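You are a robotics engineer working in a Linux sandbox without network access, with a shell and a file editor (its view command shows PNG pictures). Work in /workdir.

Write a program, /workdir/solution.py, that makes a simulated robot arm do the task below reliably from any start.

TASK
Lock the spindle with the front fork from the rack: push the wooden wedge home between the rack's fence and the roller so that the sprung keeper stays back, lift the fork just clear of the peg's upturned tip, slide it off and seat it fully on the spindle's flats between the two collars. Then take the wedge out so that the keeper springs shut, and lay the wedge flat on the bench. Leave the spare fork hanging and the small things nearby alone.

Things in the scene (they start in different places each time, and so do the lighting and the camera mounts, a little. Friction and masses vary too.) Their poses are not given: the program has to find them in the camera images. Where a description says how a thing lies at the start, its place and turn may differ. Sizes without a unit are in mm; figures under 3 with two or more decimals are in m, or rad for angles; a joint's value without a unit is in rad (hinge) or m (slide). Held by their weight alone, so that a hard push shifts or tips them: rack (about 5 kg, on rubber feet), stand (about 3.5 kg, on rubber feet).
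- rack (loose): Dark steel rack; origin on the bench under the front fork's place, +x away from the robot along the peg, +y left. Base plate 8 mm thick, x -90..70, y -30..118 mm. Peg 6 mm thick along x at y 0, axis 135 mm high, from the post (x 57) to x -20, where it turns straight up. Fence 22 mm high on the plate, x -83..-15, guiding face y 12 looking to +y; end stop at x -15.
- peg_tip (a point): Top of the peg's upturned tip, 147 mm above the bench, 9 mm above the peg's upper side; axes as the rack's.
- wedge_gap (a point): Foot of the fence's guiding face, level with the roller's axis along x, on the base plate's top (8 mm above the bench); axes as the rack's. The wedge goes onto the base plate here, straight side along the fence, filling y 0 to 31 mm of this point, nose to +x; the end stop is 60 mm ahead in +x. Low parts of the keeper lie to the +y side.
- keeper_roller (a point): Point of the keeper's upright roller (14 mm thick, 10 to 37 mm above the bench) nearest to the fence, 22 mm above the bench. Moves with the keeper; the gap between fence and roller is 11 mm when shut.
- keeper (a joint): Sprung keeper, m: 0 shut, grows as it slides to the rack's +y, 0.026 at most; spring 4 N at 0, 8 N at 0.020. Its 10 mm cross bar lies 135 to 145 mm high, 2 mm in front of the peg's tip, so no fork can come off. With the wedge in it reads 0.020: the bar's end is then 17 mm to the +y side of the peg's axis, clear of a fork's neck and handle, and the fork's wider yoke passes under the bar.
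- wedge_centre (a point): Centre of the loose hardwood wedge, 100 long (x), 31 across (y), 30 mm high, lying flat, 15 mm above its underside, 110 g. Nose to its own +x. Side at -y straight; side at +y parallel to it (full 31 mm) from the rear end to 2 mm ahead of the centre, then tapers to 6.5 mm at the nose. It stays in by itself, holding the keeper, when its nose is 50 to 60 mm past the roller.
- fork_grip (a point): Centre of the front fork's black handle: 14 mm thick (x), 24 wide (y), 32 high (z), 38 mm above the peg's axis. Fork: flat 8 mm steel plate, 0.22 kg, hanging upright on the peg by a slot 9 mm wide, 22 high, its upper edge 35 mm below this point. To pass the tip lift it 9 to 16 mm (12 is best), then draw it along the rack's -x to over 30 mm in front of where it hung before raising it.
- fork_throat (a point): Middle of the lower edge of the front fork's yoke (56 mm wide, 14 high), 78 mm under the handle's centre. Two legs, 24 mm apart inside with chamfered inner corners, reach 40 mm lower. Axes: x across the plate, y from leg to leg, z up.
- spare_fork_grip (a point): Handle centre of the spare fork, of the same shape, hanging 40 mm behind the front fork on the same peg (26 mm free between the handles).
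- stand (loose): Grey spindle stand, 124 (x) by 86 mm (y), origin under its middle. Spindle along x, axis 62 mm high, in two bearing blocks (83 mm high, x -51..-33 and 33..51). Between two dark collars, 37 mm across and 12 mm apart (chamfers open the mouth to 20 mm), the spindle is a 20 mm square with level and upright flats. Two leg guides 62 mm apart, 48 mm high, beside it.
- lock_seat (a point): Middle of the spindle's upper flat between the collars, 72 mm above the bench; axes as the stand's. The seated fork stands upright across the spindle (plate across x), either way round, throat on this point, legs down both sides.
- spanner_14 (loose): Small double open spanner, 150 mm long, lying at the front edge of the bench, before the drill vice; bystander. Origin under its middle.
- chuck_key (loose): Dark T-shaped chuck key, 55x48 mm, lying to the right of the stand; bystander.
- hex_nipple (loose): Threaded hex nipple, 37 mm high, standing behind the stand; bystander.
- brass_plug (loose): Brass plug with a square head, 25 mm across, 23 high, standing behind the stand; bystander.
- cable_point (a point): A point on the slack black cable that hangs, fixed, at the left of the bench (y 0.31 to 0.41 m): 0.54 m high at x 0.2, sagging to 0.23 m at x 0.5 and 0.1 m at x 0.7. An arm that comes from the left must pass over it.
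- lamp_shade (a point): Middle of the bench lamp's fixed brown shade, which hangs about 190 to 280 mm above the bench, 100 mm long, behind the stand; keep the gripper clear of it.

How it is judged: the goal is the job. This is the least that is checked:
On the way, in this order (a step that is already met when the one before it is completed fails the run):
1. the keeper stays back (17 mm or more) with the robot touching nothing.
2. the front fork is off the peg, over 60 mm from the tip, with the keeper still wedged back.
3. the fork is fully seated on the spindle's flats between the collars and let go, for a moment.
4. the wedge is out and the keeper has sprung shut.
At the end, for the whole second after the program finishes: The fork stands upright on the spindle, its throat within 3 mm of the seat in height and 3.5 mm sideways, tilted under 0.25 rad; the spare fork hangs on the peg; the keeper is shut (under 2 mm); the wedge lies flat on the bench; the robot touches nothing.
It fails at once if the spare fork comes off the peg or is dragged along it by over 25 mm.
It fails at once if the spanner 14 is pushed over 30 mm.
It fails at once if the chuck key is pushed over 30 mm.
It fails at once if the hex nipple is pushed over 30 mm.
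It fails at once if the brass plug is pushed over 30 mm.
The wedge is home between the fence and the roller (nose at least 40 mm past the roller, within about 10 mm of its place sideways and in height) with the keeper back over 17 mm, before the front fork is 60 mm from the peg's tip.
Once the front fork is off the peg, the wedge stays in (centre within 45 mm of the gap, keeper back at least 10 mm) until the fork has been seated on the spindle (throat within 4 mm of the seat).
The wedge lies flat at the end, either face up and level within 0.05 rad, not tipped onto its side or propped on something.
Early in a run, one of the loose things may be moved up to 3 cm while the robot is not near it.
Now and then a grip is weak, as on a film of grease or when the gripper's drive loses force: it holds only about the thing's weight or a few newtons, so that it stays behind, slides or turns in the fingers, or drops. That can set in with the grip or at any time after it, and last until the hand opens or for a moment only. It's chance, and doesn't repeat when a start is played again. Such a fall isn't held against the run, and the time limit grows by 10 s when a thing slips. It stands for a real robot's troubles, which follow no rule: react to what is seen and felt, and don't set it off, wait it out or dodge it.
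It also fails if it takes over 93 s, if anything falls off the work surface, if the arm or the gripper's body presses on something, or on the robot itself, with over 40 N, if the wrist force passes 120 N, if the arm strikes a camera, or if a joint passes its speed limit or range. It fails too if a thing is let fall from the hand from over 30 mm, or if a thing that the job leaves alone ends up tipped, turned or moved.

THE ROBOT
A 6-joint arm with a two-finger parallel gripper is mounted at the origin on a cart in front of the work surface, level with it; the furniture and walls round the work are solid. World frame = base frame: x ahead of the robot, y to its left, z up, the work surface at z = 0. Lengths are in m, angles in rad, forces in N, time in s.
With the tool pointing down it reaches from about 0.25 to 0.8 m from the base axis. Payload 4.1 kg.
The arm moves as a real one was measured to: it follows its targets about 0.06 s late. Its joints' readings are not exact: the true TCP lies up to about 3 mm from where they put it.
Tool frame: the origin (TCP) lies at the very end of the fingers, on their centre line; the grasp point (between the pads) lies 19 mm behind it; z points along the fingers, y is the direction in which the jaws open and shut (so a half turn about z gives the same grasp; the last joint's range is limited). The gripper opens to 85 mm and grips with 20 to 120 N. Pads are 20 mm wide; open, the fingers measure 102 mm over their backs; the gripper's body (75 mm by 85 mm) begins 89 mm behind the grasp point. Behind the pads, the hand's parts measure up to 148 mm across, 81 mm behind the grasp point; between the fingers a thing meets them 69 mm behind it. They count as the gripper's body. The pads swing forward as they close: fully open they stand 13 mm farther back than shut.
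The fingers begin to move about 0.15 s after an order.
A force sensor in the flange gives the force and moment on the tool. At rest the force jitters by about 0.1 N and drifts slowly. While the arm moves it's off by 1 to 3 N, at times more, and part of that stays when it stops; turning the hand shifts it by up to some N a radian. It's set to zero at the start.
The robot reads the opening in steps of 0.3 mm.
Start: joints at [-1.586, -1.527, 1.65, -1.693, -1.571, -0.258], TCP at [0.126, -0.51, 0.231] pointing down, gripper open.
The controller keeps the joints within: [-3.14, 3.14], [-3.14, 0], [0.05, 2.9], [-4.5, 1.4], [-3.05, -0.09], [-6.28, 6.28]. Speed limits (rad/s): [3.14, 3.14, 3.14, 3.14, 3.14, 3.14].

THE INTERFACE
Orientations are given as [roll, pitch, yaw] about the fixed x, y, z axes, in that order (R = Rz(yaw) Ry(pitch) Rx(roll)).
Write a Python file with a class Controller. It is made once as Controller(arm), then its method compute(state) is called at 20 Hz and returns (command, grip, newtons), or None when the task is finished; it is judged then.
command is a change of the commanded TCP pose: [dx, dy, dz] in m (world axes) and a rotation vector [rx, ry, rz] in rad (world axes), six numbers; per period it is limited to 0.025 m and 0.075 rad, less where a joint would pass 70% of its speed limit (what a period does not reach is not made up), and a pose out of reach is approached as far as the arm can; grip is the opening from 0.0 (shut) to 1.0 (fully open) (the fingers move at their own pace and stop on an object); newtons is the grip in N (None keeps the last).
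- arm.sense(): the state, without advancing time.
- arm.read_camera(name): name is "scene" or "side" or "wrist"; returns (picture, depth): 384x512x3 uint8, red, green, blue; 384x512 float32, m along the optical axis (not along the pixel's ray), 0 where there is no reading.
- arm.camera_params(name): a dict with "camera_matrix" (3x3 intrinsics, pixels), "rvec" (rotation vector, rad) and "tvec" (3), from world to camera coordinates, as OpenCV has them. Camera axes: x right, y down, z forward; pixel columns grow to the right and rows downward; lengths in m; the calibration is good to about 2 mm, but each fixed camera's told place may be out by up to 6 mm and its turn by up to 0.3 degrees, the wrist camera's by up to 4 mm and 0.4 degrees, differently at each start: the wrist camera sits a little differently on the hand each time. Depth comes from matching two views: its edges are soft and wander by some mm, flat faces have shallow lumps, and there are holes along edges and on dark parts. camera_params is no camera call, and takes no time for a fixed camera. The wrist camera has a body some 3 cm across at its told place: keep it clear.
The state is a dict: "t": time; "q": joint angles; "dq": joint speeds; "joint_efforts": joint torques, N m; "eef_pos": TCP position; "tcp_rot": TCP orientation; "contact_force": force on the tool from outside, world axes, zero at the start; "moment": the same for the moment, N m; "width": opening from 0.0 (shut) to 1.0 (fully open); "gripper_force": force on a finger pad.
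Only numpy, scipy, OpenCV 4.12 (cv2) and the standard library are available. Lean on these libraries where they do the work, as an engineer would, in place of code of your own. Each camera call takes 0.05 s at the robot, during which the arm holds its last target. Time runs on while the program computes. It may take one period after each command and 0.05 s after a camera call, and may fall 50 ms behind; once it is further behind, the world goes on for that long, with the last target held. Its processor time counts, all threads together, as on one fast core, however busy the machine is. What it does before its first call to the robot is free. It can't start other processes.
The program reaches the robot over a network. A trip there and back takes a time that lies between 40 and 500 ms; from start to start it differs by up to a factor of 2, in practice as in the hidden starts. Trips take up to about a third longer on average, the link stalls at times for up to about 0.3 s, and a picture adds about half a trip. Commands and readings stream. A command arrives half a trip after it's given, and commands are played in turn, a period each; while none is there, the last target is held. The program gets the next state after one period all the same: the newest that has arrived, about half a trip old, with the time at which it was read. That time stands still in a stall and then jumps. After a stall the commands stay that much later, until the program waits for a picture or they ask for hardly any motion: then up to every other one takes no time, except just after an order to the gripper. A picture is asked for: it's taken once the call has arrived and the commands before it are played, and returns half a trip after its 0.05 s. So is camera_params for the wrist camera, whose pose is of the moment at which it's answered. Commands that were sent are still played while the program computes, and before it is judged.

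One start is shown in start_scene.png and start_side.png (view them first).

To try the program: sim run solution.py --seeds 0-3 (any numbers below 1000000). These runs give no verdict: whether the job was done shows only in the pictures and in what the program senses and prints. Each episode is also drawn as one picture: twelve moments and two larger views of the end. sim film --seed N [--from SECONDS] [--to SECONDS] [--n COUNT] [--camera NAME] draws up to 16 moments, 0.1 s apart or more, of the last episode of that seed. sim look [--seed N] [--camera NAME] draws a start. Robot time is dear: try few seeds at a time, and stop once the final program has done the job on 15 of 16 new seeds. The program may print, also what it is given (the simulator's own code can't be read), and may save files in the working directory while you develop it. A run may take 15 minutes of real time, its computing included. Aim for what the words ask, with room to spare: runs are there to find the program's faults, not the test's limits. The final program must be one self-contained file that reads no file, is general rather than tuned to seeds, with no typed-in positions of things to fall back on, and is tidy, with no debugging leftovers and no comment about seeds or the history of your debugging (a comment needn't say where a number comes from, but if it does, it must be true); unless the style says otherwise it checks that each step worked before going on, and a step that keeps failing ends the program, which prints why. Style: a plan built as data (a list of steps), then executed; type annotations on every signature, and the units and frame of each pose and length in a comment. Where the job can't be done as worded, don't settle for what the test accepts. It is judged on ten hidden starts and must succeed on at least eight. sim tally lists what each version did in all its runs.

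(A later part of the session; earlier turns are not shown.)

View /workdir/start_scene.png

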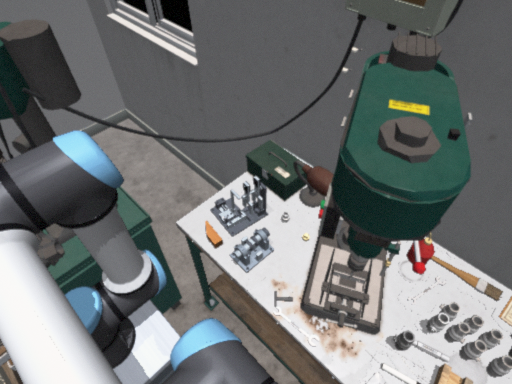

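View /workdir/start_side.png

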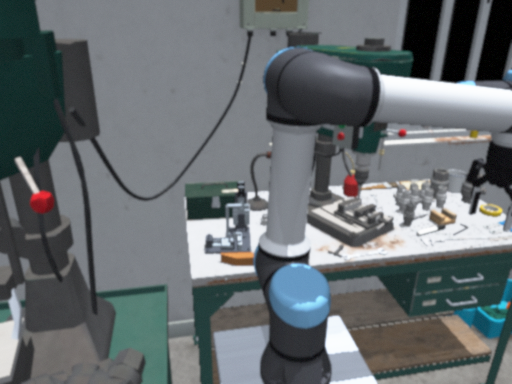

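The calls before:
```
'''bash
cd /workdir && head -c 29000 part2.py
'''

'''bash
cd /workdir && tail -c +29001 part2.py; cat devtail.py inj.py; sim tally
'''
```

```text


def keeper_travel(rack: Array, picture: Picture) -> float:
    """How far (mm) the keeper of the rack at this pose stands back."""
    rough = search(KEEPER, rack @ shift(y=12), (0, 14, 0, 0, 0, 0), picture)
    return float(offset(rack, refine(KEEPER, rough, (0, 4, 0, 0, 0, 0), picture).pose)[1])


# ---------------------------------------------------------------------------------- robot

Command = tuple[Array, float, float]   # pose change (m, rad; world), opening (0..1), grip (N)
Action = Generator[Command, None, Any]

PERIOD = 0.05         # s
SPIN_RATE = 1.3       # rad/s of the tool
SWING_SPEED = 0.25    # m/s of the wrist, when the hand leans
FULL_OPENING = 85.0   # mm
OPENING = 41.0        # mm, round the wedge or the fork's handle
PAD_GIVE = 2.0        # mm by which the opening reads less than the gripped thing's width
FIRM, LIGHT = 40.0, 30.0  # N of grip; a blocked thing slides before the wrist is overloaded
HAND_DOWN = turn(x=np.pi)  # the tool's frame in the frame of a thing gripped from above

# The arm's wrist: m from the TCP to the last two axes' crossing, from there to the first wrist
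# axis, and from there sideways to the base axis; the shoulder's place (m, world).
WRIST_BACK, WRIST_LINK, WRIST_SIDE, SHOULDER = 0.308, 0.100, 0.133, np.array([0, 0, 0.1625])

# The fixed drill press: a frame (world) on the upright plane that its switch box and belt cover
# reach to, +y pointing out of it.  The stand may be so near that the hand only fits under the box.
DRILL_FACE = shift(555, -273, 0) @ turn(z=0.423)
DRILL_GAP = 100.0    # mm from that plane: the TCP of an upright hand may rise and turn freely
UNDER_DRILL = 180.0  # mm above the bench: up to this height the TCP may be nearer


def drill_gap(points: Array) -> Array:
    """Distance (mm) of points (m, world) from the drill press's side."""
    return apply(inverse(DRILL_FACE), points)[..., 1] / MM


def clear_of_drill(pose: Array) -> Array:
    """The pose (world), moved level and away from the drill press to DRILL_GAP if it is nearer."""
    return shift(*DRILL_FACE[:3, 1] * max(DRILL_GAP - drill_gap(pose[:3, 3]), 0)) @ pose


def in_free_room(points: Array) -> bool:
    """Whether points (m, world) keep out of the fixed lamp's, drill press's and cable's regions."""
    x, y, z = points.T
    lamp = (x > 0.655) & (y < 0.05) & (z > 0.15)
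    drill = (drill_gap(points) < 12) & (x > 0.42) & (z > 0.28)
    return not np.any(lamp | drill | (y > 0.31))


def elbow_room(tool: Array) -> float:
    """Distance (m) from the shoulder to the first wrist joint at this tool pose (world): small
    when the arm folds onto itself, and 0 when the wrist is too near the base's axis."""
    wrist = tool[:3, 3] - WRIST_BACK * tool[:3, 2]
    radius = np.hypot(*wrist[:2])
    if radius < 1.5 * WRIST_SIDE:
        return 0.0
    base = np.arctan2(wrist[1], wrist[0]) - np.arcsin(WRIST_SIDE / radius)
    left = np.array([-np.sin(base), np.cos(base), 0])
    link = np.cross(tool[:3, 2], left)
    return float(np.linalg.norm(wrist - WRIST_LINK * link / np.linalg.norm(link) - WRIST_SIDE * left - SHOULDER))


class StepFailed(Exception):
    """A step did not have its effect; the text says what was seen or felt."""


class Robot:
    """Motions, the gripper and the wrist camera, as generators of one command per period."""

    def __init__(self, arm: Any) -> None:
        self.arm = arm
        self.state = arm.sense()
        self.target = self.tool()             # commanded tool pose, world
        self.opening = FULL_OPENING           # mm, commanded
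        self.grip_force = FIRM                # N, commanded
        self.held_width: float | None = None  # mm, while something is gripped
        told = arm.camera_params("wrist")
        self.intrinsics = np.array(told["camera_matrix"])
        camera = inverse(poses_from(np.r_[np.ravel(told["tvec"]), np.ravel(told["rvec"])]))
        self.mount = inverse(self.tool()) @ camera  # the camera's pose in the tool's frame
        self.depth_scale = 1.0
        self.bench_z = 0.0                    # m, world: the bench as the joint readings place it
        self.bench_ranges: list[tuple[float, float]] = []  # m: camera z (world), unscaled range

    def tool(self) -> Array:
        """The tool's pose (world) as last read."""
        pose = np.eye(4)
        pose[:3, :3] = Rotation.from_euler("xyz", self.state["tcp_rot"]).as_matrix()
        pose[:3, 3] = self.state["eef_pos"]
        return pose

    def wound_heading(self) -> float:
        """The target's heading (rad, world), with the whole turns that the last joint has made."""
        q, wrapped = self.state["q"], heading(self.target)
        return wrapped + 2 * np.pi * round((q[0] - q[5] - wrapped) / (2 * np.pi))

    def width(self) -> float:
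        """The opening (mm) as last read."""
        return self.state["width"] * FULL_OPENING

    def force(self) -> Array:
        """The force (N, world axes) on the tool as last read."""
        return np.array(self.state["contact_force"])

    def step_to(self, pose: Array) -> Action:
        """One period that moves the target to `pose` (world); fails if the gripped thing is gone."""
        spin = Rotation.from_matrix(pose[:3, :3] @ self.target[:3, :3].T).as_rotvec()
        change = np.r_[pose[:3, 3] - self.target[:3, 3], spin]
        self.target = pose
        yield change, self.opening / FULL_OPENING, self.grip_force
        if self.held_width is not None and self.width() < self.held_width - 6:
            self.held_width = None
            raise StepFailed("it has slipped out of the fingers")

    def pause(self, seconds: float) -> Action:
        for _ in range(round(seconds / PERIOD)):
            yield from self.step_to(self.target)

    def move(self, *waypoints: Array, speed: float, force_limit: float = np.inf) -> Action:
        """Move through tool poses (world) at `speed` (m/s), rounding the corners a little.

        If the force changes by over force_limit (N), go back to where that was felt and fail.
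        """
        ramp = 5  # periods to reach full speed
        knots = np.array([self.target, *waypoints])
        turns = Rotation.from_matrix(knots[:, :3, :3])
        spins = (turns[1:] * turns[:-1].inv()).as_rotvec()
        swings = WRIST_BACK * np.linalg.norm(np.cross(spins, knots[1:, :3, 2]), axis=1)  # m, of the wrist
        legs = np.max([np.linalg.norm(np.diff(knots[:, :3, 3], axis=0), axis=1) / speed,
                       np.linalg.norm(spins, axis=1) / SPIN_RATE, swings / SWING_SPEED], axis=0)
        times = np.r_[0, np.cumsum(legs + 1e-6)]
        ticks = np.arange(2 - ramp, np.ceil(times[-1] / PERIOD) + ramp) * PERIOD
        *places, phases = (np.convolve(np.interp(ticks, times, column), np.ones(ramp) / ramp, "valid")
                           for column in (*knots[:, :3, 3].T, times))
        path = poses_from(np.c_[np.transpose(places), Slerp(times, turns)(phases.clip(0, times[-1])).as_rotvec()])
        before = self.force()
        for pose in path:
            yield from self.step_to(pose)
            yield from self.guard(before, force_limit)
        if np.isfinite(force_limit):
            yield from self.settle()
            yield from self.guard(before, force_limit)

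    def guard(self, before: Array, force_limit: float) -> Action:
        """Back off and fail if the force differs from `before` by over force_limit (both N)."""
        force = np.linalg.norm(self.force() - before)
        if force > force_limit:
            yield from self.move(self.tool(), speed=0.1)
            raise StepFailed(f"the way is blocked ({force:.0f} N)")

    def settle(self) -> Action:
        """Come to rest and let the readings, which arrive late, catch up."""
        yield from self.pause(0.15)
        self.arm.camera_params("wrist")  # answered only once all commands have been played
        yield from self.catch_up()

    def catch_up(self) -> Action:
        """Wait for a reading of the arm at rest, and adopt its pose if it fell short."""
        self.state = self.arm.sense()
        for _ in range(20):
            if np.abs(self.state["dq"]).max() < 0.02 and np.linalg.norm(offset(self.target, self.tool())[:3]) < 4:
                return
            yield from self.step_to(self.target)
        if np.linalg.norm(self.force()) < 25:  # N; under a greater load the arm is only deflected
            self.target = self.tool()

    def release(self) -> Action:
        """Set the fingers to the working opening and wait until they are that open."""
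        self.opening, self.held_width = OPENING, None
        for _ in range(50):
            if self.width() > OPENING - 3:
                return
            yield from self.step_to(self.target)
        raise StepFailed("the fingers do not open")

    def feel_grip(self) -> None:
        """Fail if the pads have lost their force."""
        if self.state["gripper_force"] < self.grip_force / 2:
            raise StepFailed("the grip has gone weak")

    def grip(self, width: float, force: float) -> Action:
        """Close the fingers with `force` (N) on a thing `width` (mm) wide."""
        self.opening, self.grip_force = 0.0, force
        readings = {self.state["t"]: self.width()}
        for _ in range(50):
            yield from self.step_to(self.target)
            readings[self.state["t"]] = self.width()
            widths = list(readings.values())
            if len(widths) > 3 and widths[-1] < widths[0] - 3 and np.ptp(widths[-3:]) < 0.4:
                break
        if abs(self.width() + PAD_GIVE - width) > 3.5:
            raise StepFailed(f"the fingers closed to {self.width():.0f} mm, not {width:.0f} mm")
        self.held_width = self.width()

    def look(self) -> Action:
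        """Come to rest and return a wrist Picture."""
        yield from self.pause(0.2)
        colour, depth = self.arm.read_camera("wrist")
        yield from self.catch_up()
        return Picture(colour, depth * self.depth_scale, self.intrinsics, self.tool() @ self.mount)

    def calibrate_mount(self, picture: Picture) -> None:
        """Correct the camera's mount, and the picture: its tilt from the bench, which is level,
        and its place and twist from the pads of the fully open gripper."""
        tool = picture.camera @ inverse(self.mount)
        slope_x, slope_y, _ = picture.bench_plane()
        picture.camera[:3, :3] = turn(-slope_y, slope_x)[:3, :3] @ picture.camera[:3, :3]
        pads = refine(PADS, tool, (4, 4, 4, 0, 0, 0.01), picture, (10, 7, 4, 2, 2), use_depth=False)
        if pads.edge_share < 0.55:
            raise StepFailed("the pads cannot be made out")
        self.mount = inverse(pads.pose) @ picture.camera
        picture.camera = tool @ self.mount

    def calibrate_depth(self, picture: Picture) -> None:
        """Correct the depth's scale, and the picture, from the bench's range at the heights
        seen so far: camera z = scale * range + bench z, with the bench near z = 0."""
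        camera_z = picture.camera[2, 3]
        self.bench_ranges.append((camera_z, (camera_z - picture.bench_plane()[2]) / self.depth_scale))
        heights, ranges = np.transpose(self.bench_ranges)
        terms = np.vstack([np.c_[ranges, np.ones(len(ranges))], [0, 0.08]])
        scale, self.bench_z = np.linalg.lstsq(terms, np.r_[heights, 0], rcond=None)[0]
        picture.depth = picture.depth * float(scale / self.depth_scale)
        self.depth_scale = float(scale)


# ------------------------------------------------------------------------------------ job

# Tool poses (world) that pass in front of the drill press and overlook the work area.
APPROACH = shift(310, -200, 300) @ turn(z=-0.5) @ HAND_DOWN
OVERLOOK = shift(440, -20, 310) @ HAND_DOWN
TRAVEL_Z = 215.0  # mm above the bench: the fingertips pass over the rack and the stand
RACK_VIEW = shift(-90, 15, TRAVEL_Z) @ HAND_DOWN   # tool pose in the rack's frame
STAND_VIEW = shift(-30, 0, TRAVEL_Z) @ HAND_DOWN   # tool pose in the stand's frame

WEDGE_WIDTH = 31.0                # mm
WEDGE_GRASP = shift(-38, 0, -8)   # TCP in the wedge's frame: the rear, which stays outside the rack
WEDGE_CARRY_Z = 27.0              # mm above the bench, of its centre
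WEDGE_WITH_FINGERS = np.vstack([  # points (m, wedge's frame) that must stay clear of things
    WEDGE.corners, WEDGE.points[::4], apply(WEDGE_GRASP, box((-12, 12), (-32, 32), (0, 60)).corners * MM)])
# The wedge's centre in the rack's frame (mm), 1 mm off the fence and 2 mm over the plate ...
WEDGE_READY = shift(-146, 28.5, 25)    # ... with its nose 6 mm before the plate
WEDGE_PUSHED = shift(-66.5, 28.5, 25)  # ... with its nose 1.5 mm before the end stop
WEDGE_HOME = shift(-66.5, 27.5, 23)    # ... and at rest there

FORK_WIDTH = 24.0                 # mm, of the handle
NECK_WIDTH = 20.0                 # mm
FORK_GRASP = shift(0, 0, -19)     # TCP in the fork's frame
FORK_THROAT = shift(0, 0, -78)    # in the fork's frame
FORK_HUNG = shift(0, 0, 173)      # the handle's centre in the rack's frame
FORK_SEATED = shift(0, 0, 150)    # the handle's centre in the stand's frame
FORK_LIFT = 12.0                  # mm, to pass the peg's tip
FORK_DRAWN_X = -55.0              # mm, rack's frame: past the tip and the keeper's bar
FORK_CARRY_Z = 228.0              # mm above the bench, of the handle: the legs pass over the stand
FORK_ENTRY_Z = 206.0              # ... and just over its collars and bearings
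MAX_LEAN = 0.92                   # rad of the hand from the vertical
MIN_ELBOW_ROOM = 0.17             # m, see elbow_room


class Job:
    """What is known of the scene, and the actions that the plan is made of.

    Spans and spreads (see search and refine) are [x, y, z (mm), rotations (rad)] in the
    thing's own frame.
    """

    rack: Array         # poses in the world, first set by survey
    stand: Array
    wedge: Array
    fork: Array
    in_hand: Array      # the gripped thing's pose in the tool's frame
    bench_edges: Array  # lines a x + b y + c = 0 (m, world) round the bench top, negative inside
    obstacles: Array    # points (m, world) on everything round a fallen fork

    def __init__(self, robot: Robot) -> None:
        self.robot = robot
        self.fork_place = "unknown"  # or "peg", "hand", "fallen", "seat"

    # ---- moving

    def at_height(self, pose: Array, z: float) -> Array:
        """The pose (world) moved to z (mm) above the bench."""
        return shift(z=z - self.height(pose)) @ pose

    def height(self, pose: Array) -> float:
        """The pose's height (mm) above the bench."""
        return float(pose[2, 3] - self.robot.bench_z) / MM

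    def held_pose(self) -> Array:
        """The gripped thing's pose (world) at the tool's target."""
        return self.robot.target @ self.in_hand

    def carry(self, *poses: Array, speed: float, force_limit: float = np.inf) -> Action:
        """Move the gripped thing through poses (world); see Robot.move."""
        yield from self.robot.move(*[pose @ inverse(self.in_hand) for pose in poses],
                                   speed=speed, force_limit=force_limit)

    def while_gripping(self, action: Action) -> Action:
        """Run an action, but break it off as soon as the grip goes weak."""
        for command in action:
            yield command
            self.robot.feel_grip()

    def travel(self, goal: Array) -> Action:
        """Take the empty hand to a tool pose (world), over the top unless it is close by."""
        start, wound = self.robot.target, self.robot.wound_heading()
        swing = heading(goal) - wound
        z = max(self.height(start), self.height(goal))
        if np.linalg.norm(goal[:2, 3] - start[:2, 3]) > 45 * MM or abs(swing) > 1.2:
            z = max(z, TRAVEL_Z)
        leave, arrive = ([self.at_height(end, UNDER_DRILL), self.at_height(clear_of_drill(end), UNDER_DRILL)]
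                         if drill_gap(end[:3, 3]) < DRILL_GAP - 1 else [] for end in (start, goal))
        over = [self.at_height(clear_of_drill(end), z) for end in (start, goal)]
        if abs(swing) > 2.2:  # turn upright, the way that unwinds the last joint
            over[1:1] = [poses_from([*(over[0][:3, 3] * (1 - u) + over[1][:3, 3] * u), 0, 0, wound + swing * u])
                         @ HAND_DOWN for u in (0.2, 0.5, 0.8)]
        for pose in leave:
            yield from self.robot.move(pose, speed=0.2)
        yield from self.robot.move(*over, *arrive[::-1], goal, speed=0.15 if arrive else 0.3)

    def grasp(self, tool: Array, thing: Array, width: float, force: float) -> Action:
        """Come down on a thing `width` (mm) wide and grip it with `force` (N); poses in the world."""
        yield from self.travel(shift(z=45) @ tool)
        yield from self.robot.move(tool, speed=0.07, force_limit=25)
        self.in_hand = inverse(tool) @ thing
        yield from self.robot.grip(width, force)

    # ---- seeing

    def look(self, *needed: str) -> Action:
        """Return a Picture, having followed the rack and the stand in it; the needed ones must show."""
        picture = yield from self.robot.look()
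        for name, model in (("rack", RACK), ("stand", STAND)):
            fit = track(model, getattr(self, name), (35, 35, 0, 0, 0, 0.1), (3, 3, 2, 0, 0, 0.03), picture)
            if fit and (name in needed or (fit.edge_share > 0.7 and fit.edge_count > 45)):
                setattr(self, name, fit.pose)
            elif name in needed:
                raise StepFailed(f"the {name} cannot be made out")
        return picture

    def see_held(self, model: Model, span: ArrayLike, picture: Picture) -> Array:
        """Update where the gripped thing sits; return how it has moved in the fingers (see offset)."""
        tool = picture.camera @ inverse(self.robot.mount)
        # The pads fix the thing's roll and yaw ...
        fit = track(model, tool @ self.in_hand, span, (3, 0.5, 3, 0, 0.05, 0), picture)
        if fit is None or fit.depth_score < 0.4:  # ... unless it hangs by its very end
            rough = search(model, tool @ self.in_hand, np.add(span, (0, 4, 0, 0.3, 0, 0.1)), picture)
            fit = track(model, rough, (4, 4, 6, 0.1, 0.1, 0.1), (3, 2, 3, 0.05, 0.05, 0.05), picture)
        if fit is None or fit.depth_score < 0.3:
            raise StepFailed("the thing in the fingers cannot be made out")
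        moved = offset(tool @ self.in_hand, fit.pose)
        self.in_hand = inverse(tool) @ fit.pose
        return moved

    def check_grip(self, model: Model, span: ArrayLike, picture: Picture) -> None:
        """Fail unless the gripped thing still sits where it did and the pads still press on it."""
        moved = self.see_held(model, span, picture)
        if np.linalg.norm(moved[:3]) > 4.5 or abs(moved[4]) > 0.08:
            raise StepFailed(f"it has slipped {np.linalg.norm(moved[:3]):.0f} mm in the fingers")
        self.robot.feel_grip()

    def fixtures(self) -> list[tuple[Model, Array]]:
        """The rack, its keeper both shut and back, and the stand, with their poses (world)."""
        return [(RACK, self.rack), (KEEPER, self.rack), (KEEPER, self.rack @ shift(y=20)), (STAND, self.stand)]

    def clearance(self, points: Array) -> float:
        """Least distance (mm) of points (m, world) from the fixtures."""
        return min(model.distance_at(pose, points).min() for model, pose in self.fixtures()) / MM

    def bench_margin(self, points: Array) -> float:
        """Least distance (mm) of points (m, world) inside the bench's edge."""
        return -(points[:, :2] @ self.bench_edges[:, :2].T + self.bench_edges[:, 2]).max() / MM

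    def go_to_overlook(self) -> Action:
        yield from self.robot.move(APPROACH, OVERLOOK, speed=0.35)

    def survey(self) -> Action:
        picture = yield from self.robot.look()
        self.robot.calibrate_mount(picture)
        self.robot.calibrate_depth(picture)
        cloud, bench = picture.cloud(), self.robot.bench_z
        peg_high, spindle_high = (cloud[np.abs(cloud[:, 2] - z * MM) < 9 * MM] for z in (141, 76))
        away = np.linspace(-1.5, 1.5, 13)  # rad: +x is away from the robot; the stand is symmetric
        for name, fit in (("rack", find_anywhere(RACK, peg_high, bench, away, picture)),
                          ("stand", find_anywhere(STAND, spindle_high, bench, away, picture)),
                          ("wedge", find_wedge(picture))):
            if fit is None:
                raise StepFailed(f"the {name} cannot be found")
            setattr(self, name, fit.pose)
        self.fork = self.rack @ FORK_HUNG
        level = cloud[np.abs(cloud[:, 2] - bench) < 2 * MM, :2]
        crowded = KDTree(level).query_ball_point(level, 8 * MM, return_length=True) >= 6
        self.bench_edges = ConvexHull(level[crowded]).equations

    # ---- the wedge

    def see_wedge(self, picture: Picture) -> None:
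        """Find the wedge lying free: where it was last, or wherever its colour shows."""
        anywhere = find_wedge(picture)
        fit = best_fit([track(WEDGE, guess, (30, 20, 8, 0, 0.25, 0.2), (3, 3, 2, 0.005, 0.05, 0.03), picture)
                        for guess in [levelled(self.wedge)] + ([anywhere.pose] if anywhere else [])])
        if fit is None:
            raise StepFailed("the wedge cannot be made out")
        self.wedge = fit.pose

    def grasp_wedge(self) -> Action:
        yield from self.robot.release()
        yield from self.travel(self.at_height(levelled(self.wedge @ WEDGE_GRASP), 105) @ HAND_DOWN)
        picture = yield from self.look()
        self.robot.calibrate_depth(picture)
        self.see_wedge(picture)
        rear = self.wedge @ WEDGE_GRASP
        pitch = offset(levelled(rear), rear)[4]  # rad; only a propped wedge has any
        tool = levelled(rear) @ turn(y=pitch if abs(pitch) > 0.035 else 0.0) @ HAND_DOWN
        around = np.vstack([apply(pose, np.vstack([model.points, model.corners])) for model, pose in self.fixtures()])
        tool = max((shift(z=rise) @ tool for rise in (0, 5, 10)),  # mm: higher, if a finger needs the room
                   key=lambda raised: min(HAND.distance_at(raised, around).min(), 1.5 * MM))
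        yield from self.grasp(tool, self.wedge, WEDGE_WIDTH, FIRM)

    def drop_wedge(self) -> Action:
        """Give up this grip; the wedge is never carried more than 12 mm above its support."""
        if self.robot.held_width is not None:
            self.wedge = self.held_pose()
        yield from self.robot.release()

    def draw_wedge(self) -> Action:
        """If the wedge's nose is over the rack's plate, draw it straight back until it is clear."""
        if RACK.distance_at(self.rack, apply(self.held_pose(), WEDGE.corners)).min() > 3 * MM:
            return
        lifted = shift(z=2) @ self.held_pose()
        back = -150 - offset(self.rack, lifted)[0]  # mm along the rack's x
        yield from self.carry(lifted, speed=0.03)
        yield from self.carry(shift(*self.rack[:3, 0] * min(back, 0)) @ lifted, speed=0.06, force_limit=30)

    def wedge_path(self, goal: Array) -> list[Array]:
        """Wedge poses (world) that lead low over the bench to `goal`, round the fixtures."""
        start = self.at_height(levelled(self.held_pose()), WEDGE_CARRY_Z)
        swing = offset(start, goal)[5]

        def path(bulge: Array) -> list[Array]:  # bulge: m, world, at the path's middle
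            return [poses_from([*(start[:3, 3] * (1 - u) + goal[:3, 3] * u + bulge * np.sin(np.pi * u)),
                                0, 0, heading(start) + swing * u]) for u in np.linspace(0, 1, 9)]

        def merit(bulge: Array) -> float:
            poses = path(bulge)[1:-1]
            gap = self.clearance(np.vstack([apply(pose, WEDGE_WITH_FINGERS) for pose in poses]))
            margin = self.bench_margin(np.array(poses)[:, :3, 3])
            return min(gap, 12) + min(margin, 25) - 0.1 * np.linalg.norm(bulge) / MM

        return path(max((self.rack[:3, :3] @ [x, y, 0] * MM for x in (0, -12, -25) for y in (0, 20, 40)), key=merit))

    def bring_wedge(self) -> Action:
        yield from self.draw_wedge()
        path = self.wedge_path(self.rack @ WEDGE_READY)
        yield from self.carry(path[0], speed=0.08)
        yield from self.while_gripping(self.carry(*path[1:], speed=0.12, force_limit=30))
        picture = yield from self.look("rack")
        self.check_grip(WEDGE, (30, 0, 12, 0, 0.3, 0), picture)

    def push_wedge(self) -> Action:
        yield from self.carry(self.rack @ WEDGE_READY, speed=0.08)
        yield from self.carry(self.rack @ WEDGE_PUSHED, speed=0.045, force_limit=32)
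        picture = yield from self.look("rack")
        self.see_held(WEDGE, (55, 0, 8, 0, 0.2, 0), picture)
        error = offset(self.rack @ WEDGE_HOME, self.held_pose())
        if error[0] < -4 or abs(error[2]) > 6 or abs(error[4]) > 0.08:
            raise StepFailed(f"the wedge has slipped and is {-error[0]:.0f} mm short of home")
        yield from self.carry(shift(z=0.8 - error[2]) @ self.held_pose(), speed=0.03)
        yield from self.robot.release()
        self.wedge = self.rack @ WEDGE_HOME

    def check_keeper_back(self) -> Action:
        yield from self.travel(self.rack @ RACK_VIEW)
        picture = yield from self.look("rack")
        travel = keeper_travel(self.rack, picture)
        if travel < 18:
            raise StepFailed(f"the keeper is only {travel:.0f} mm back")

    def take_wedge_out(self) -> Action:
        yield from self.draw_wedge()
        picture = yield from self.look()
        self.check_grip(WEDGE, (30, 0, 12, 0, 0.3, 0), picture)

    def lay_wedge(self) -> Action:
        def pose(place: Sequence[float]) -> Array:  # place: x, y (mm) and yaw (rad) in the rack's frame
            return self.rack @ shift(place[0], place[1], 15.5) @ turn(z=place[2])

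        def merit(place: Sequence[float]) -> float:
            gap = self.clearance(apply(pose(place), WEDGE_WITH_FINGERS))
            margin = self.bench_margin(apply(pose(place), WEDGE.corners))
            return 5 * min(gap, 9) + min(margin, 8) - 3 * place[2] - 0.03 * np.hypot(place[0] + 150, place[1] - 28)

        rest = pose(max(itertools.product((-152, -146, -140, -132), (28, 48, 68), (0, 0.5, 0.8, 1.1)), key=merit))
        yield from self.while_gripping(self.carry(*self.wedge_path(shift(z=9) @ rest), speed=0.1))
        yield from self.while_gripping(self.carry(rest, speed=0.025, force_limit=20))
        yield from self.robot.release()
        self.wedge = rest

    def check_wedge_out(self) -> Action:
        yield from self.robot.move(self.at_height(self.robot.target, 140),
                                   self.rack @ shift(-130, 28, 150) @ HAND_DOWN, speed=0.25)
        picture = yield from self.look("rack")
        self.see_wedge(picture)
        travel = keeper_travel(self.rack, picture)
        if travel > 2:
            raise StepFailed(f"the keeper is still {travel:.0f} mm back")
        if tilt(self.wedge) > 0.04 or self.height(self.wedge) > 17.5:
            raise StepFailed("the wedge does not lie flat on the bench")

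    # ---- the fork

    def seat_error(self) -> Array:
        """Where the fork's throat is from the seat: mm, stand's axes."""
        return offset(self.stand @ FORK_SEATED @ FORK_THROAT, self.fork @ FORK_THROAT)[:3]

    def find_fork(self) -> Action:
        """Look where the fork was last: on the peg or in the stand; failing that, everywhere."""
        yield from self.robot.release()
        by_stand = np.linalg.norm(offset(self.stand, self.fork)[:2]) < 50
        by_peg = np.linalg.norm(offset(self.rack, self.fork)[:2]) < 80
        if by_stand or by_peg:
            yield from self.travel(clear_of_drill(self.stand @ STAND_VIEW) if by_stand else self.rack @ RACK_VIEW)
            picture = yield from self.look("stand" if by_stand else "rack")
            guess = self.stand @ FORK_SEATED if by_stand else self.rack @ FORK_HUNG
            fit = track(FORK, guess, (16, 4, 4, 0.1, 0.15, 0.2), (3, 2, 2, 0.04, 0.04, 0.04), picture)
            if fit and self.classify_fork(fit.pose) != "fallen":
                return
        yield from self.find_fallen_fork()

    def classify_fork(self, pose: Array) -> str:
        """Note the fork's pose (world) and return its place."""
        self.fork = pose
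        on_peg, in_seat = np.abs(offset(self.rack @ FORK_HUNG, pose)[:3]), np.abs(self.seat_error())
        if tilt(pose) < 0.3 and np.all(on_peg < (25, 8, 5)):
            self.fork_place = "peg"
        elif tilt(pose) < 0.22 and np.all(in_seat < (3.2, 3.2, 2.5)):
            self.fork_place = "seat"
        else:
            self.fork_place = "fallen"
        return self.fork_place

    def camera_crowds_drill(self) -> bool:
        """Whether the camera would come near the drill press if it were on the stand's far side."""
        camera = self.stand @ HAND_DOWN @ self.robot.mount
        return bool(drill_gap(camera[:3, 3]) < 45)

    def at_rack(self, x: float, y: float, z: float) -> Array:
        """The upright fork (world) at x, y, z (mm, rack
```

```text
's frame), the same way round as when gripped."""
        return self.rack @ shift(x, y, z) @ turn(z=np.pi * (self.fork[:3, 0] @ self.rack[:3, 0] < 0))

    def grasp_fork(self) -> Action:
        x = offset(self.rack, self.fork)[0]
        self.fork = self.rack @ shift(x=x) @ FORK_HUNG @ turn(z=np.pi * self.camera_crowds_drill())
        yield from self.grasp(self.fork @ FORK_GRASP @ HAND_DOWN, self.fork, FORK_WIDTH, LIGHT)

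    def lift_fork(self) -> Action:
        yield from self.carry(shift(z=FORK_LIFT) @ self.fork, speed=0.04)
        picture = yield from self.robot.look()
        self.check_grip(FORK, (10, 0, 16, 0, 0.2, 0), picture)

    def slide_fork_off(self) -> Action:
        lifted = shift(z=FORK_LIFT) @ self.fork
        yield from self.carry(lifted, self.at_rack(FORK_DRAWN_X, 0, offset(self.rack, lifted)[2]),
                              speed=0.05, force_limit=12)
        yield from self.carry(self.at_rack(FORK_DRAWN_X, 0, FORK_CARRY_Z - 10),
                              self.at_rack(FORK_DRAWN_X, -45, FORK_CARRY_Z), speed=0.16)
        self.fork_place = "hand"

    def hang_fork_back(self) -> Action:
        """After a failure at the rack: let the fork down on the peg if it is still over it."""
        self.fork_place = "unknown"
        if self.robot.held_width is not None:
            picture = yield from self.robot.look()
            self.see_held(FORK, (15, 0, 20, 0, 0.6, 0), picture)
            slot_x = offset(self.rack, self.held_pose() @ shift(z=-45))[0]  # mm
            if slot_x < -24:  # past the tip after all
                yield from self.carry(self.at_rack(FORK_DRAWN_X, 0, self.height(self.held_pose())), speed=0.05)
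                yield from self.carry(self.at_rack(FORK_DRAWN_X, 0, FORK_CARRY_Z), speed=0.1)
                self.fork_place = "hand"
                return
            yield from self.carry(self.at_rack(max(slot_x + 5, 0), 0, 2) @ FORK_HUNG, speed=0.03)
        yield from self.robot.release()

    def seated_pose(self, in_hand: Array) -> Array:
        """The seated fork (world), given its pose in the tool's frame.  It is turned round to keep
        a leaning hand on the robot's side, or the camera away from the drill press."""
        leaning = inverse(in_hand)[0, 2] < -0.3
        return self.stand @ FORK_SEATED @ turn(z=np.pi * (leaning or self.camera_crowds_drill()))

    def bring_fork(self) -> Action:
        hover = clear_of_drill(self.at_height(self.seated_pose(self.in_hand), FORK_CARRY_Z))
        yield from self.carry(hover, speed=0.16)
        picture = yield from self.look("stand")
        self.see_held(FORK, (12, 0, 32, 0, 0.4, 0), picture)

    def seat_fork(self) -> Action:
        seated = self.stand @ FORK_SEATED @ turn(z=np.pi * (self.held_pose()[:3, 0] @ self.stand[:3, 0] < 0))
        yield from self.carry(self.at_height(seated, FORK_ENTRY_Z), speed=0.1)
        free = self.robot.force()
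        for depth in (0.5, 1.5, 2.5, 3.5):  # mm past the seat, until the spindle is felt
            yield from self.carry(shift(z=-depth) @ seated, speed=0.04, force_limit=30)
            if (self.robot.force() - free)[2] > 4:
                break
        yield from self.robot.release()
        self.fork, self.fork_place = seated, "unknown"

    def recover_fork(self) -> Action:
        """After a failure away from the rack: raise the fork if it is still held, else open up."""
        if self.robot.held_width is None:
            self.fork, self.fork_place = self.held_pose(), "unknown"
            yield from self.robot.release()
        elif self.height(self.held_pose()) < FORK_ENTRY_Z:
            yield from self.carry(self.at_height(self.held_pose(), FORK_ENTRY_Z), speed=0.08)

    def check_fork_seated(self) -> Action:
        yield from self.find_fork()
        if self.fork_place != "seat":
            raise StepFailed(f"the fork's throat is {np.round(self.seat_error())} mm off the seat")

    # ---- a fallen fork

    def find_fallen_fork(self) -> Action:
        self.fork_place = "unknown"
        yield from self.travel(OVERLOOK)
        picture = yield from self.look()
        known = [*self.fixtures(), (WEDGE, self.wedge)]
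        points = picture.cloud(picture.smooth(), stride=1)
        heights = (points[:, 2] - self.robot.bench_z) / MM
        points = points[(heights > 4) & (heights < 250) & (np.linalg.norm(points - OVERLOOK[:3, 3], axis=1) < 0.42)]
        strays = points[np.min([model.distance_at(pose, points) for model, pose in known], axis=0) > 4 * MM]
        near = strays[drill_gap(strays) > 10]
        fit = find_perched_fork(near, self.stand, picture) or find_lying_fork(near, picture)
        if fit is None:
            raise StepFailed("the fork cannot be found")
        self.classify_fork(fit.pose)
        others = strays[FORK.distance_at(fit.pose, strays) > 6 * MM][::4]
        self.obstacles = np.vstack([others] + [apply(pose, model.points) for model, pose in known])

    def fork_grasp(self, fork: Array, for_seating: bool) -> Array | None:
        """A free tool pose (world) for gripping a fork at this pose, if there is one.

        The hand may lean about the jaws' axis.  For seating it takes the handle, leaning no
        further from the fork's own axis than it can from the vertical at the stand; for moving
        the fork it may also take the neck, square on.
        """
        # Holds: mm down the fork from the handle's centre, and the lean (rad) from the fork's axis.
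        if for_seating:
            holds = [(0, lean) for lean in np.arange(0, MAX_LEAN, 0.1)]
        else:
            holds = [(0, lean) for lean in np.arange(-2.1, 2.11, 0.15)]
            holds += [(42, side * lean) for side in (-1, 1) for lean in np.arange(1.1, 2.1, 0.15)]
        options = []
        for flip, (down, lean), reach in itertools.product((0, np.pi), holds, (19, 10, 4, 2, 0, -2)):
            grip = shift(z=-down) @ turn(y=lean) @ shift(z=-reach) @ HAND_DOWN  # tool pose, fork's frame
            tool = fork @ turn(z=flip) @ grip
            from_vertical, hand = np.pi - tilt(tool), apply(tool, HAND.corners)
            if from_vertical > MAX_LEAN or hand[:, 2].min() < self.robot.bench_z + 0.5 * MM or not in_free_room(hand):
                continue
            poses = [tool, self.seated_pose(inverse(grip)) @ grip] if for_seating else [tool]
            if min(map(elbow_room, poses)) > MIN_ELBOW_ROOM:
                cost = max(from_vertical, lean * for_seating) - 0.02 * reach + 0.005 * down
                options.append((cost + 0.1 * abs(heading(tool)) + 0.2 * (lean < 0), tool))
        near = self.obstacles[np.linalg.norm(self.obstacles - fork[:3, 3], axis=1) < 0.25]
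        for _, tool in sorted(options, key=lambda option: option[0]):
            if all(HAND.distance_at(shift(z=z) @ tool, near).min() > 0 for z in (0, 30, 60, 100)):
                return tool
        return None

    def take_fallen_fork(self, tool: Array) -> Action:
        """Grip the fallen fork with the tool at this pose (world), and raise it."""
        fork = self.fork @ turn(z=np.pi * (self.fork[:3, 1] @ tool[:3, 1] > 0))  # its +x on the camera's side
        yield from self.travel(clear_of_drill(self.at_height(tool, TRAVEL_Z)))
        yield from self.grasp(tool, fork, NECK_WIDTH if offset(fork, tool)[2] < -25 else FORK_WIDTH, FIRM)
        yield from self.carry(shift(z=30) @ self.held_pose(), speed=0.06, force_limit=25)
        raised = self.at_height(self.held_pose(), max(self.height(self.held_pose()), FORK_ENTRY_Z))
        yield from self.carry(raised, clear_of_drill(self.at_height(raised, FORK_CARRY_Z)), speed=0.2)

    def turning_place(self) -> Array:
        """A pose (world), flat before the rack, at which the fork can be gripped for seating."""
        # The legs' heading (rad) and the handle's y and x (mm), in the rack's frame.
        for legs, y, x in itertools.product((1.57, 1.3, 1.85, -1.57), (20, 0, 40, -20, 60, 90), (-165, -155, -180)):
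            place = self.rack @ shift(x, y, 7.5) @ turn(z=legs) @ turn(y=-np.pi / 2)
            if (self.bench_margin(apply(place, FORK.corners)) > 3
                    and FORK.distance_at(place, self.obstacles).min() > 6 * MM
                    and self.fork_grasp(place, for_seating=True) is not None):
                return place
        raise StepFailed("there is no free place to turn the fork")

    def turn_fallen_fork(self) -> Action:
        """If the fork cannot be gripped for seating where it lies, lay it where it can."""
        if self.fork_grasp(self.fork, for_seating=True) is not None:
            return
        tool = self.fork_grasp(self.fork, for_seating=False)
        if tool is None:
            raise StepFailed("the hand cannot get at the fork")
        place = self.turning_place()
        yield from self.take_fallen_fork(tool)
        place = place @ turn(z=np.pi * (inverse(self.in_hand)[0, 2] > 0))  # the hand stays above it
        yield from self.carry(self.at_height(place, FORK_CARRY_Z), shift(z=25) @ place, speed=0.2)
        yield from self.carry(shift(z=2) @ place, speed=0.035, force_limit=25)
        yield from self.robot.release()
        yield from self.robot.move(self.at_height(self.robot.target, TRAVEL_Z), speed=0.3)
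        picture = yield from self.robot.look()
        fit = track(FORK, place, (3, 8, 10, 0.15, 0.05, 0.05), (2, 3, 3, 0.05, 0.05, 0.05), picture)
        if fit is None:
            raise StepFailed("the fork is not where it was laid")
        self.fork = fit.pose

    def pick_up_fallen_fork(self) -> Action:
        tool = self.fork_grasp(self.fork, for_seating=True)
        if tool is None:
            raise StepFailed("the fork cannot be gripped for seating")
        yield from self.take_fallen_fork(tool)
        self.fork_place = "hand"

    def leave_fallen_fork(self) -> Action:
        """After a failure with the fork lost or still lying: open up and search afresh."""
        self.fork_place = "unknown"
        yield from self.robot.release()
        yield from self.travel(OVERLOOK)


# ----------------------------------------------------------------------------------- plan

@dataclass(frozen=True)
class Step:
    name: str
    action: Callable[[Job], Action]              # raises StepFailed unless it worked
    resume: str                                  # the step to go on from after a failure ...
    undo: Callable[[Job], Action] | None = None  # ... once this has been done
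    if_fork: str | None = None                   # the step is skipped unless the fork is there


PLAN = [
    Step("go to the overlook", Job.go_to_overlook, "go to the overlook"),
    Step("survey", Job.survey, "survey"),

    Step("grasp the wedge", Job.grasp_wedge, "grasp the wedge", Job.drop_wedge),
    Step("bring the wedge to the gap", Job.bring_wedge, "grasp the wedge", Job.drop_wedge),
    Step("push the wedge home", Job.push_wedge, "grasp the wedge", Job.drop_wedge),
    Step("check the keeper is back", Job.check_keeper_back, "grasp the wedge"),

    Step("find the fork", Job.find_fork, "find the fork", if_fork="unknown"),
    Step("grasp the fork", Job.grasp_fork, "find the fork", Job.hang_fork_back, if_fork="peg"),
    Step("lift the fork", Job.lift_fork, "find the fork", Job.hang_fork_back, if_fork="peg"),
    Step("slide the fork off", Job.slide_fork_off, "find the fork", Job.hang_fork_back, if_fork="peg"),
    Step("turn the fallen fork", Job.turn_fallen_fork, "find the fork", Job.leave_fallen_fork, if_fork="fallen"),
    Step("pick up the fallen fork", Job.pick_up_fallen_fork, "find the fork", Job.leave_fallen_fork, if_fork="fallen"),
    Step("bring the fork to the stand", Job.bring_fork, "find the fork", Job.recover_fork, if_fork="hand"),
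    Step("seat the fork", Job.seat_fork, "find the fork", Job.recover_fork, if_fork="hand"),
    Step("check the fork is seated", Job.check_fork_seated, "find the fork"),

    Step("grasp the wedge again", Job.grasp_wedge, "grasp the wedge again", Job.drop_wedge),
    Step("take the wedge out", Job.take_wedge_out, "grasp the wedge again", Job.drop_wedge),
    Step("lay the wedge down", Job.lay_wedge, "grasp the wedge again", Job.drop_wedge),
    Step("check the wedge is out", Job.check_wedge_out, "grasp the wedge again"),
]
MAX_FAILURES = 3  # of any one step


class Controller:
    """Executes PLAN."""

    def __init__(self, arm: Any) -> None:
        self.robot = Robot(arm)
        self.commands = self.execute(Job(self.robot))

    def compute(self, state: dict[str, Any]) -> Command | None:
        self.robot.state = state
        return next(self.commands, None)

    def report(self, text: str) -> None:
        print(f"{self.robot.state['t']:.1f} s: {text}")

    def attempt(self, name: str, action: Action) -> Action:
        """Run an action; return whether it worked."""
        try:
            yield from action
        except StepFailed as failure:
            self.report(f"'{name}' failed: {failure}")
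            return False
        return True

    def execute(self, job: Job) -> Action:
        names = [step.name for step in PLAN]
        failures = dict.fromkeys(names, 0)
        index = 0
        while index < len(PLAN):
            step = PLAN[index]
            if step.if_fork not in (None, job.fork_place) or (yield from self.attempt(step.name, step.action(job))):
                index += 1
                continue
            failures[step.name] += 1
            if failures[step.name] == MAX_FAILURES:
                self.report(f"giving up: '{step.name}' has failed {MAX_FAILURES} times")
                return
            if step.undo is not None:
                yield from self.attempt(f"undo {step.name}", step.undo(job))
            index = names.index(step.resume)
        self.report("done: the spindle is locked, the keeper is shut and the wedge is on the bench")

# ======== dev instrumentation
import pickle, os, time, dataclasses
np.set_printoptions(precision=2,suppress=True,linewidth=170)
_D=dict(pics=[],log=[],fits=[],step='',out=[])
_print=print
def print(*a):
    _D['out'].append(' '.join(map(str,a)));_print(*a)
def _dbg(*a): _D['out'].append(' '.join(map(str,a)))
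_names={id(RACK):'RACK',id(STAND):'STAND',id(WEDGE):'WEDGE',id(FORK):'FORK'}
_pi=Picture.__init__
def _init(self,colour,*a): _pi(self,colour,*a);self.colour=colour
Picture.__init__=_init
_look=Robot.look
def look(self):
    p=yield from _look(self)
    _D['pics'].append(dict(colour=p.colour,pic=p,K=self.intrinsics,t=self.state['t'],step=_D['step'],tool=self.tool(),fits=[],mount=self.mount.copy()))
    _dbg('  look t=%.1f'%self.state['t'],'dev',offset(self.target,self.tool())[:3],'F',self.state['contact_force'],'w %.1f'%self.width(),'scale %.4f z %.1f'%(self.depth_scale,self.bench_z*1e3))
    return p
Robot.look=look
_track=track
def track(model,guess,span,spread,picture):
    f=_track(model,guess,span,spread,picture)
    n=_names[id(model)];_D['pics'][-1]['fits'].append((n,guess,None if f is None else f.pose,span,spread))
    _dbg('    ',n,None if f is None else '%s d %.2f n %d e %.2f'%(offset(guess,f.pose)*[1,1,1,57.3,57.3,57.3],f.depth_score,f.edge_count,f.edge_share))
    return f
_kt=keeper_travel
def keeper_travel(r,p):
    k=_kt(r,p);_dbg('     keeper %.1f'%k);return k
def _wrap(st):
    def act(job):
        _D['step']=st.name;_D['job']=job;_dbg('%.1f %s'%(job.robot.state['t'],st.name))
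        yield from st.action(job)
    return dataclasses.replace(st,action=act)
PLAN=[_wrap(s) for s in PLAN]
_C=Controller
class Controller(_C):
    def compute(self,state):
        try: c=_C.compute(self,state)
        except Exception:
            import traceback;print(traceback.format_exc());c=None
        if 'INJECT' in globals() and c is not None: c=INJECT(self,state,c)
        _D['log'].append((state,self.robot.target.copy(),_D['step'],self.robot.opening))
        if c is None or (state['t']>91 and not _D.get('late')):
            _D['late']=1
            out=dict(log=_D['log'],out=_D['out'],pics=[{**{k:v for k,v in p.items() if k!='pic'},'depth':(p['pic'].depth*2e4).clip(0,65000).astype(np.uint16),'camera':p['pic'].camera} for p in _D['pics']])
            j=_D['job'];out['poses']={k:getattr(j,k,None) for k in ('rack','stand','wedge','fork')}
            f='/workdir/data/r_%d_%d.pkl'%(time.time()%1e6,os.getpid());pickle.dump(out,open(f,'wb'));_print(f)
        return c
_I=dict(n=0,done=0)
_cfg=eval(open('/workdir/inject.txt').read())
def INJECT(self,state,c):
    step,delay,dur,op=_cfg
    if _D['step']==step and not _I['done']: _I['n']+=1
    if _I['n']>delay*20 and _I['done']<dur*20:
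        _I['done']+=1
        return c[0],op/85,c[2]
    return c
version 1, probe0.py: 4 runs, on seeds 0-3; peak wrist force 0 N, highest fall 0 mm, largest shift of a thing to be left alone 0 mm
version 2, probe1.py: 1 runs, on seeds 0; peak wrist force 3 N, highest fall 0 mm, largest shift of a thing to be left alone 0 mm
version 3, dev.py: 1 runs, on seeds 0; peak wrist force 18 N, highest fall 0 mm, largest shift of a thing to be left alone 0 mm
version 4, dev.py: 4 runs, on seeds 1-4; peak wrist force 17 N, highest fall 0 mm, largest shift of a thing to be left alone 0 mm
version 5, dev.py: 8 runs, on seeds 4-11; peak wrist force 66 N, highest fall 4 mm, largest shift of a thing to be left alone 0 mm
version 6, dev.py: 2 runs, on seeds 9,11; peak wrist force 16 N, highest fall 0 mm, largest shift of a thing to be left alone 0 mm
version 7, dev.py: 2 runs, on seeds 12-13; peak wrist force 17 N, highest fall 74 mm, largest shift of a thing to be left alone 0 mm
version 8, dev.py: 4 runs, on seeds 14-17; peak wrist force 89 N, highest fall 56 mm, largest shift of a thing to be left alone 0 mm
version 9, dev.py: 6 runs, on seeds 16-21; peak wrist force 59 N, highest fall 48 mm, largest shift of a thing to be left alone 41 mm
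version 10, dev.py: 2 runs, on seeds 20-21; peak wrist force 2 N, highest fall 0 mm, largest shift of a thing to be left alone 0 mm
version 11, dev.py: 2 runs, on seeds 20-21; peak wrist force 16 N, highest fall 1 mm, largest shift of a thing to be left alone 0 mm
The program as it stands hasn't run.
```

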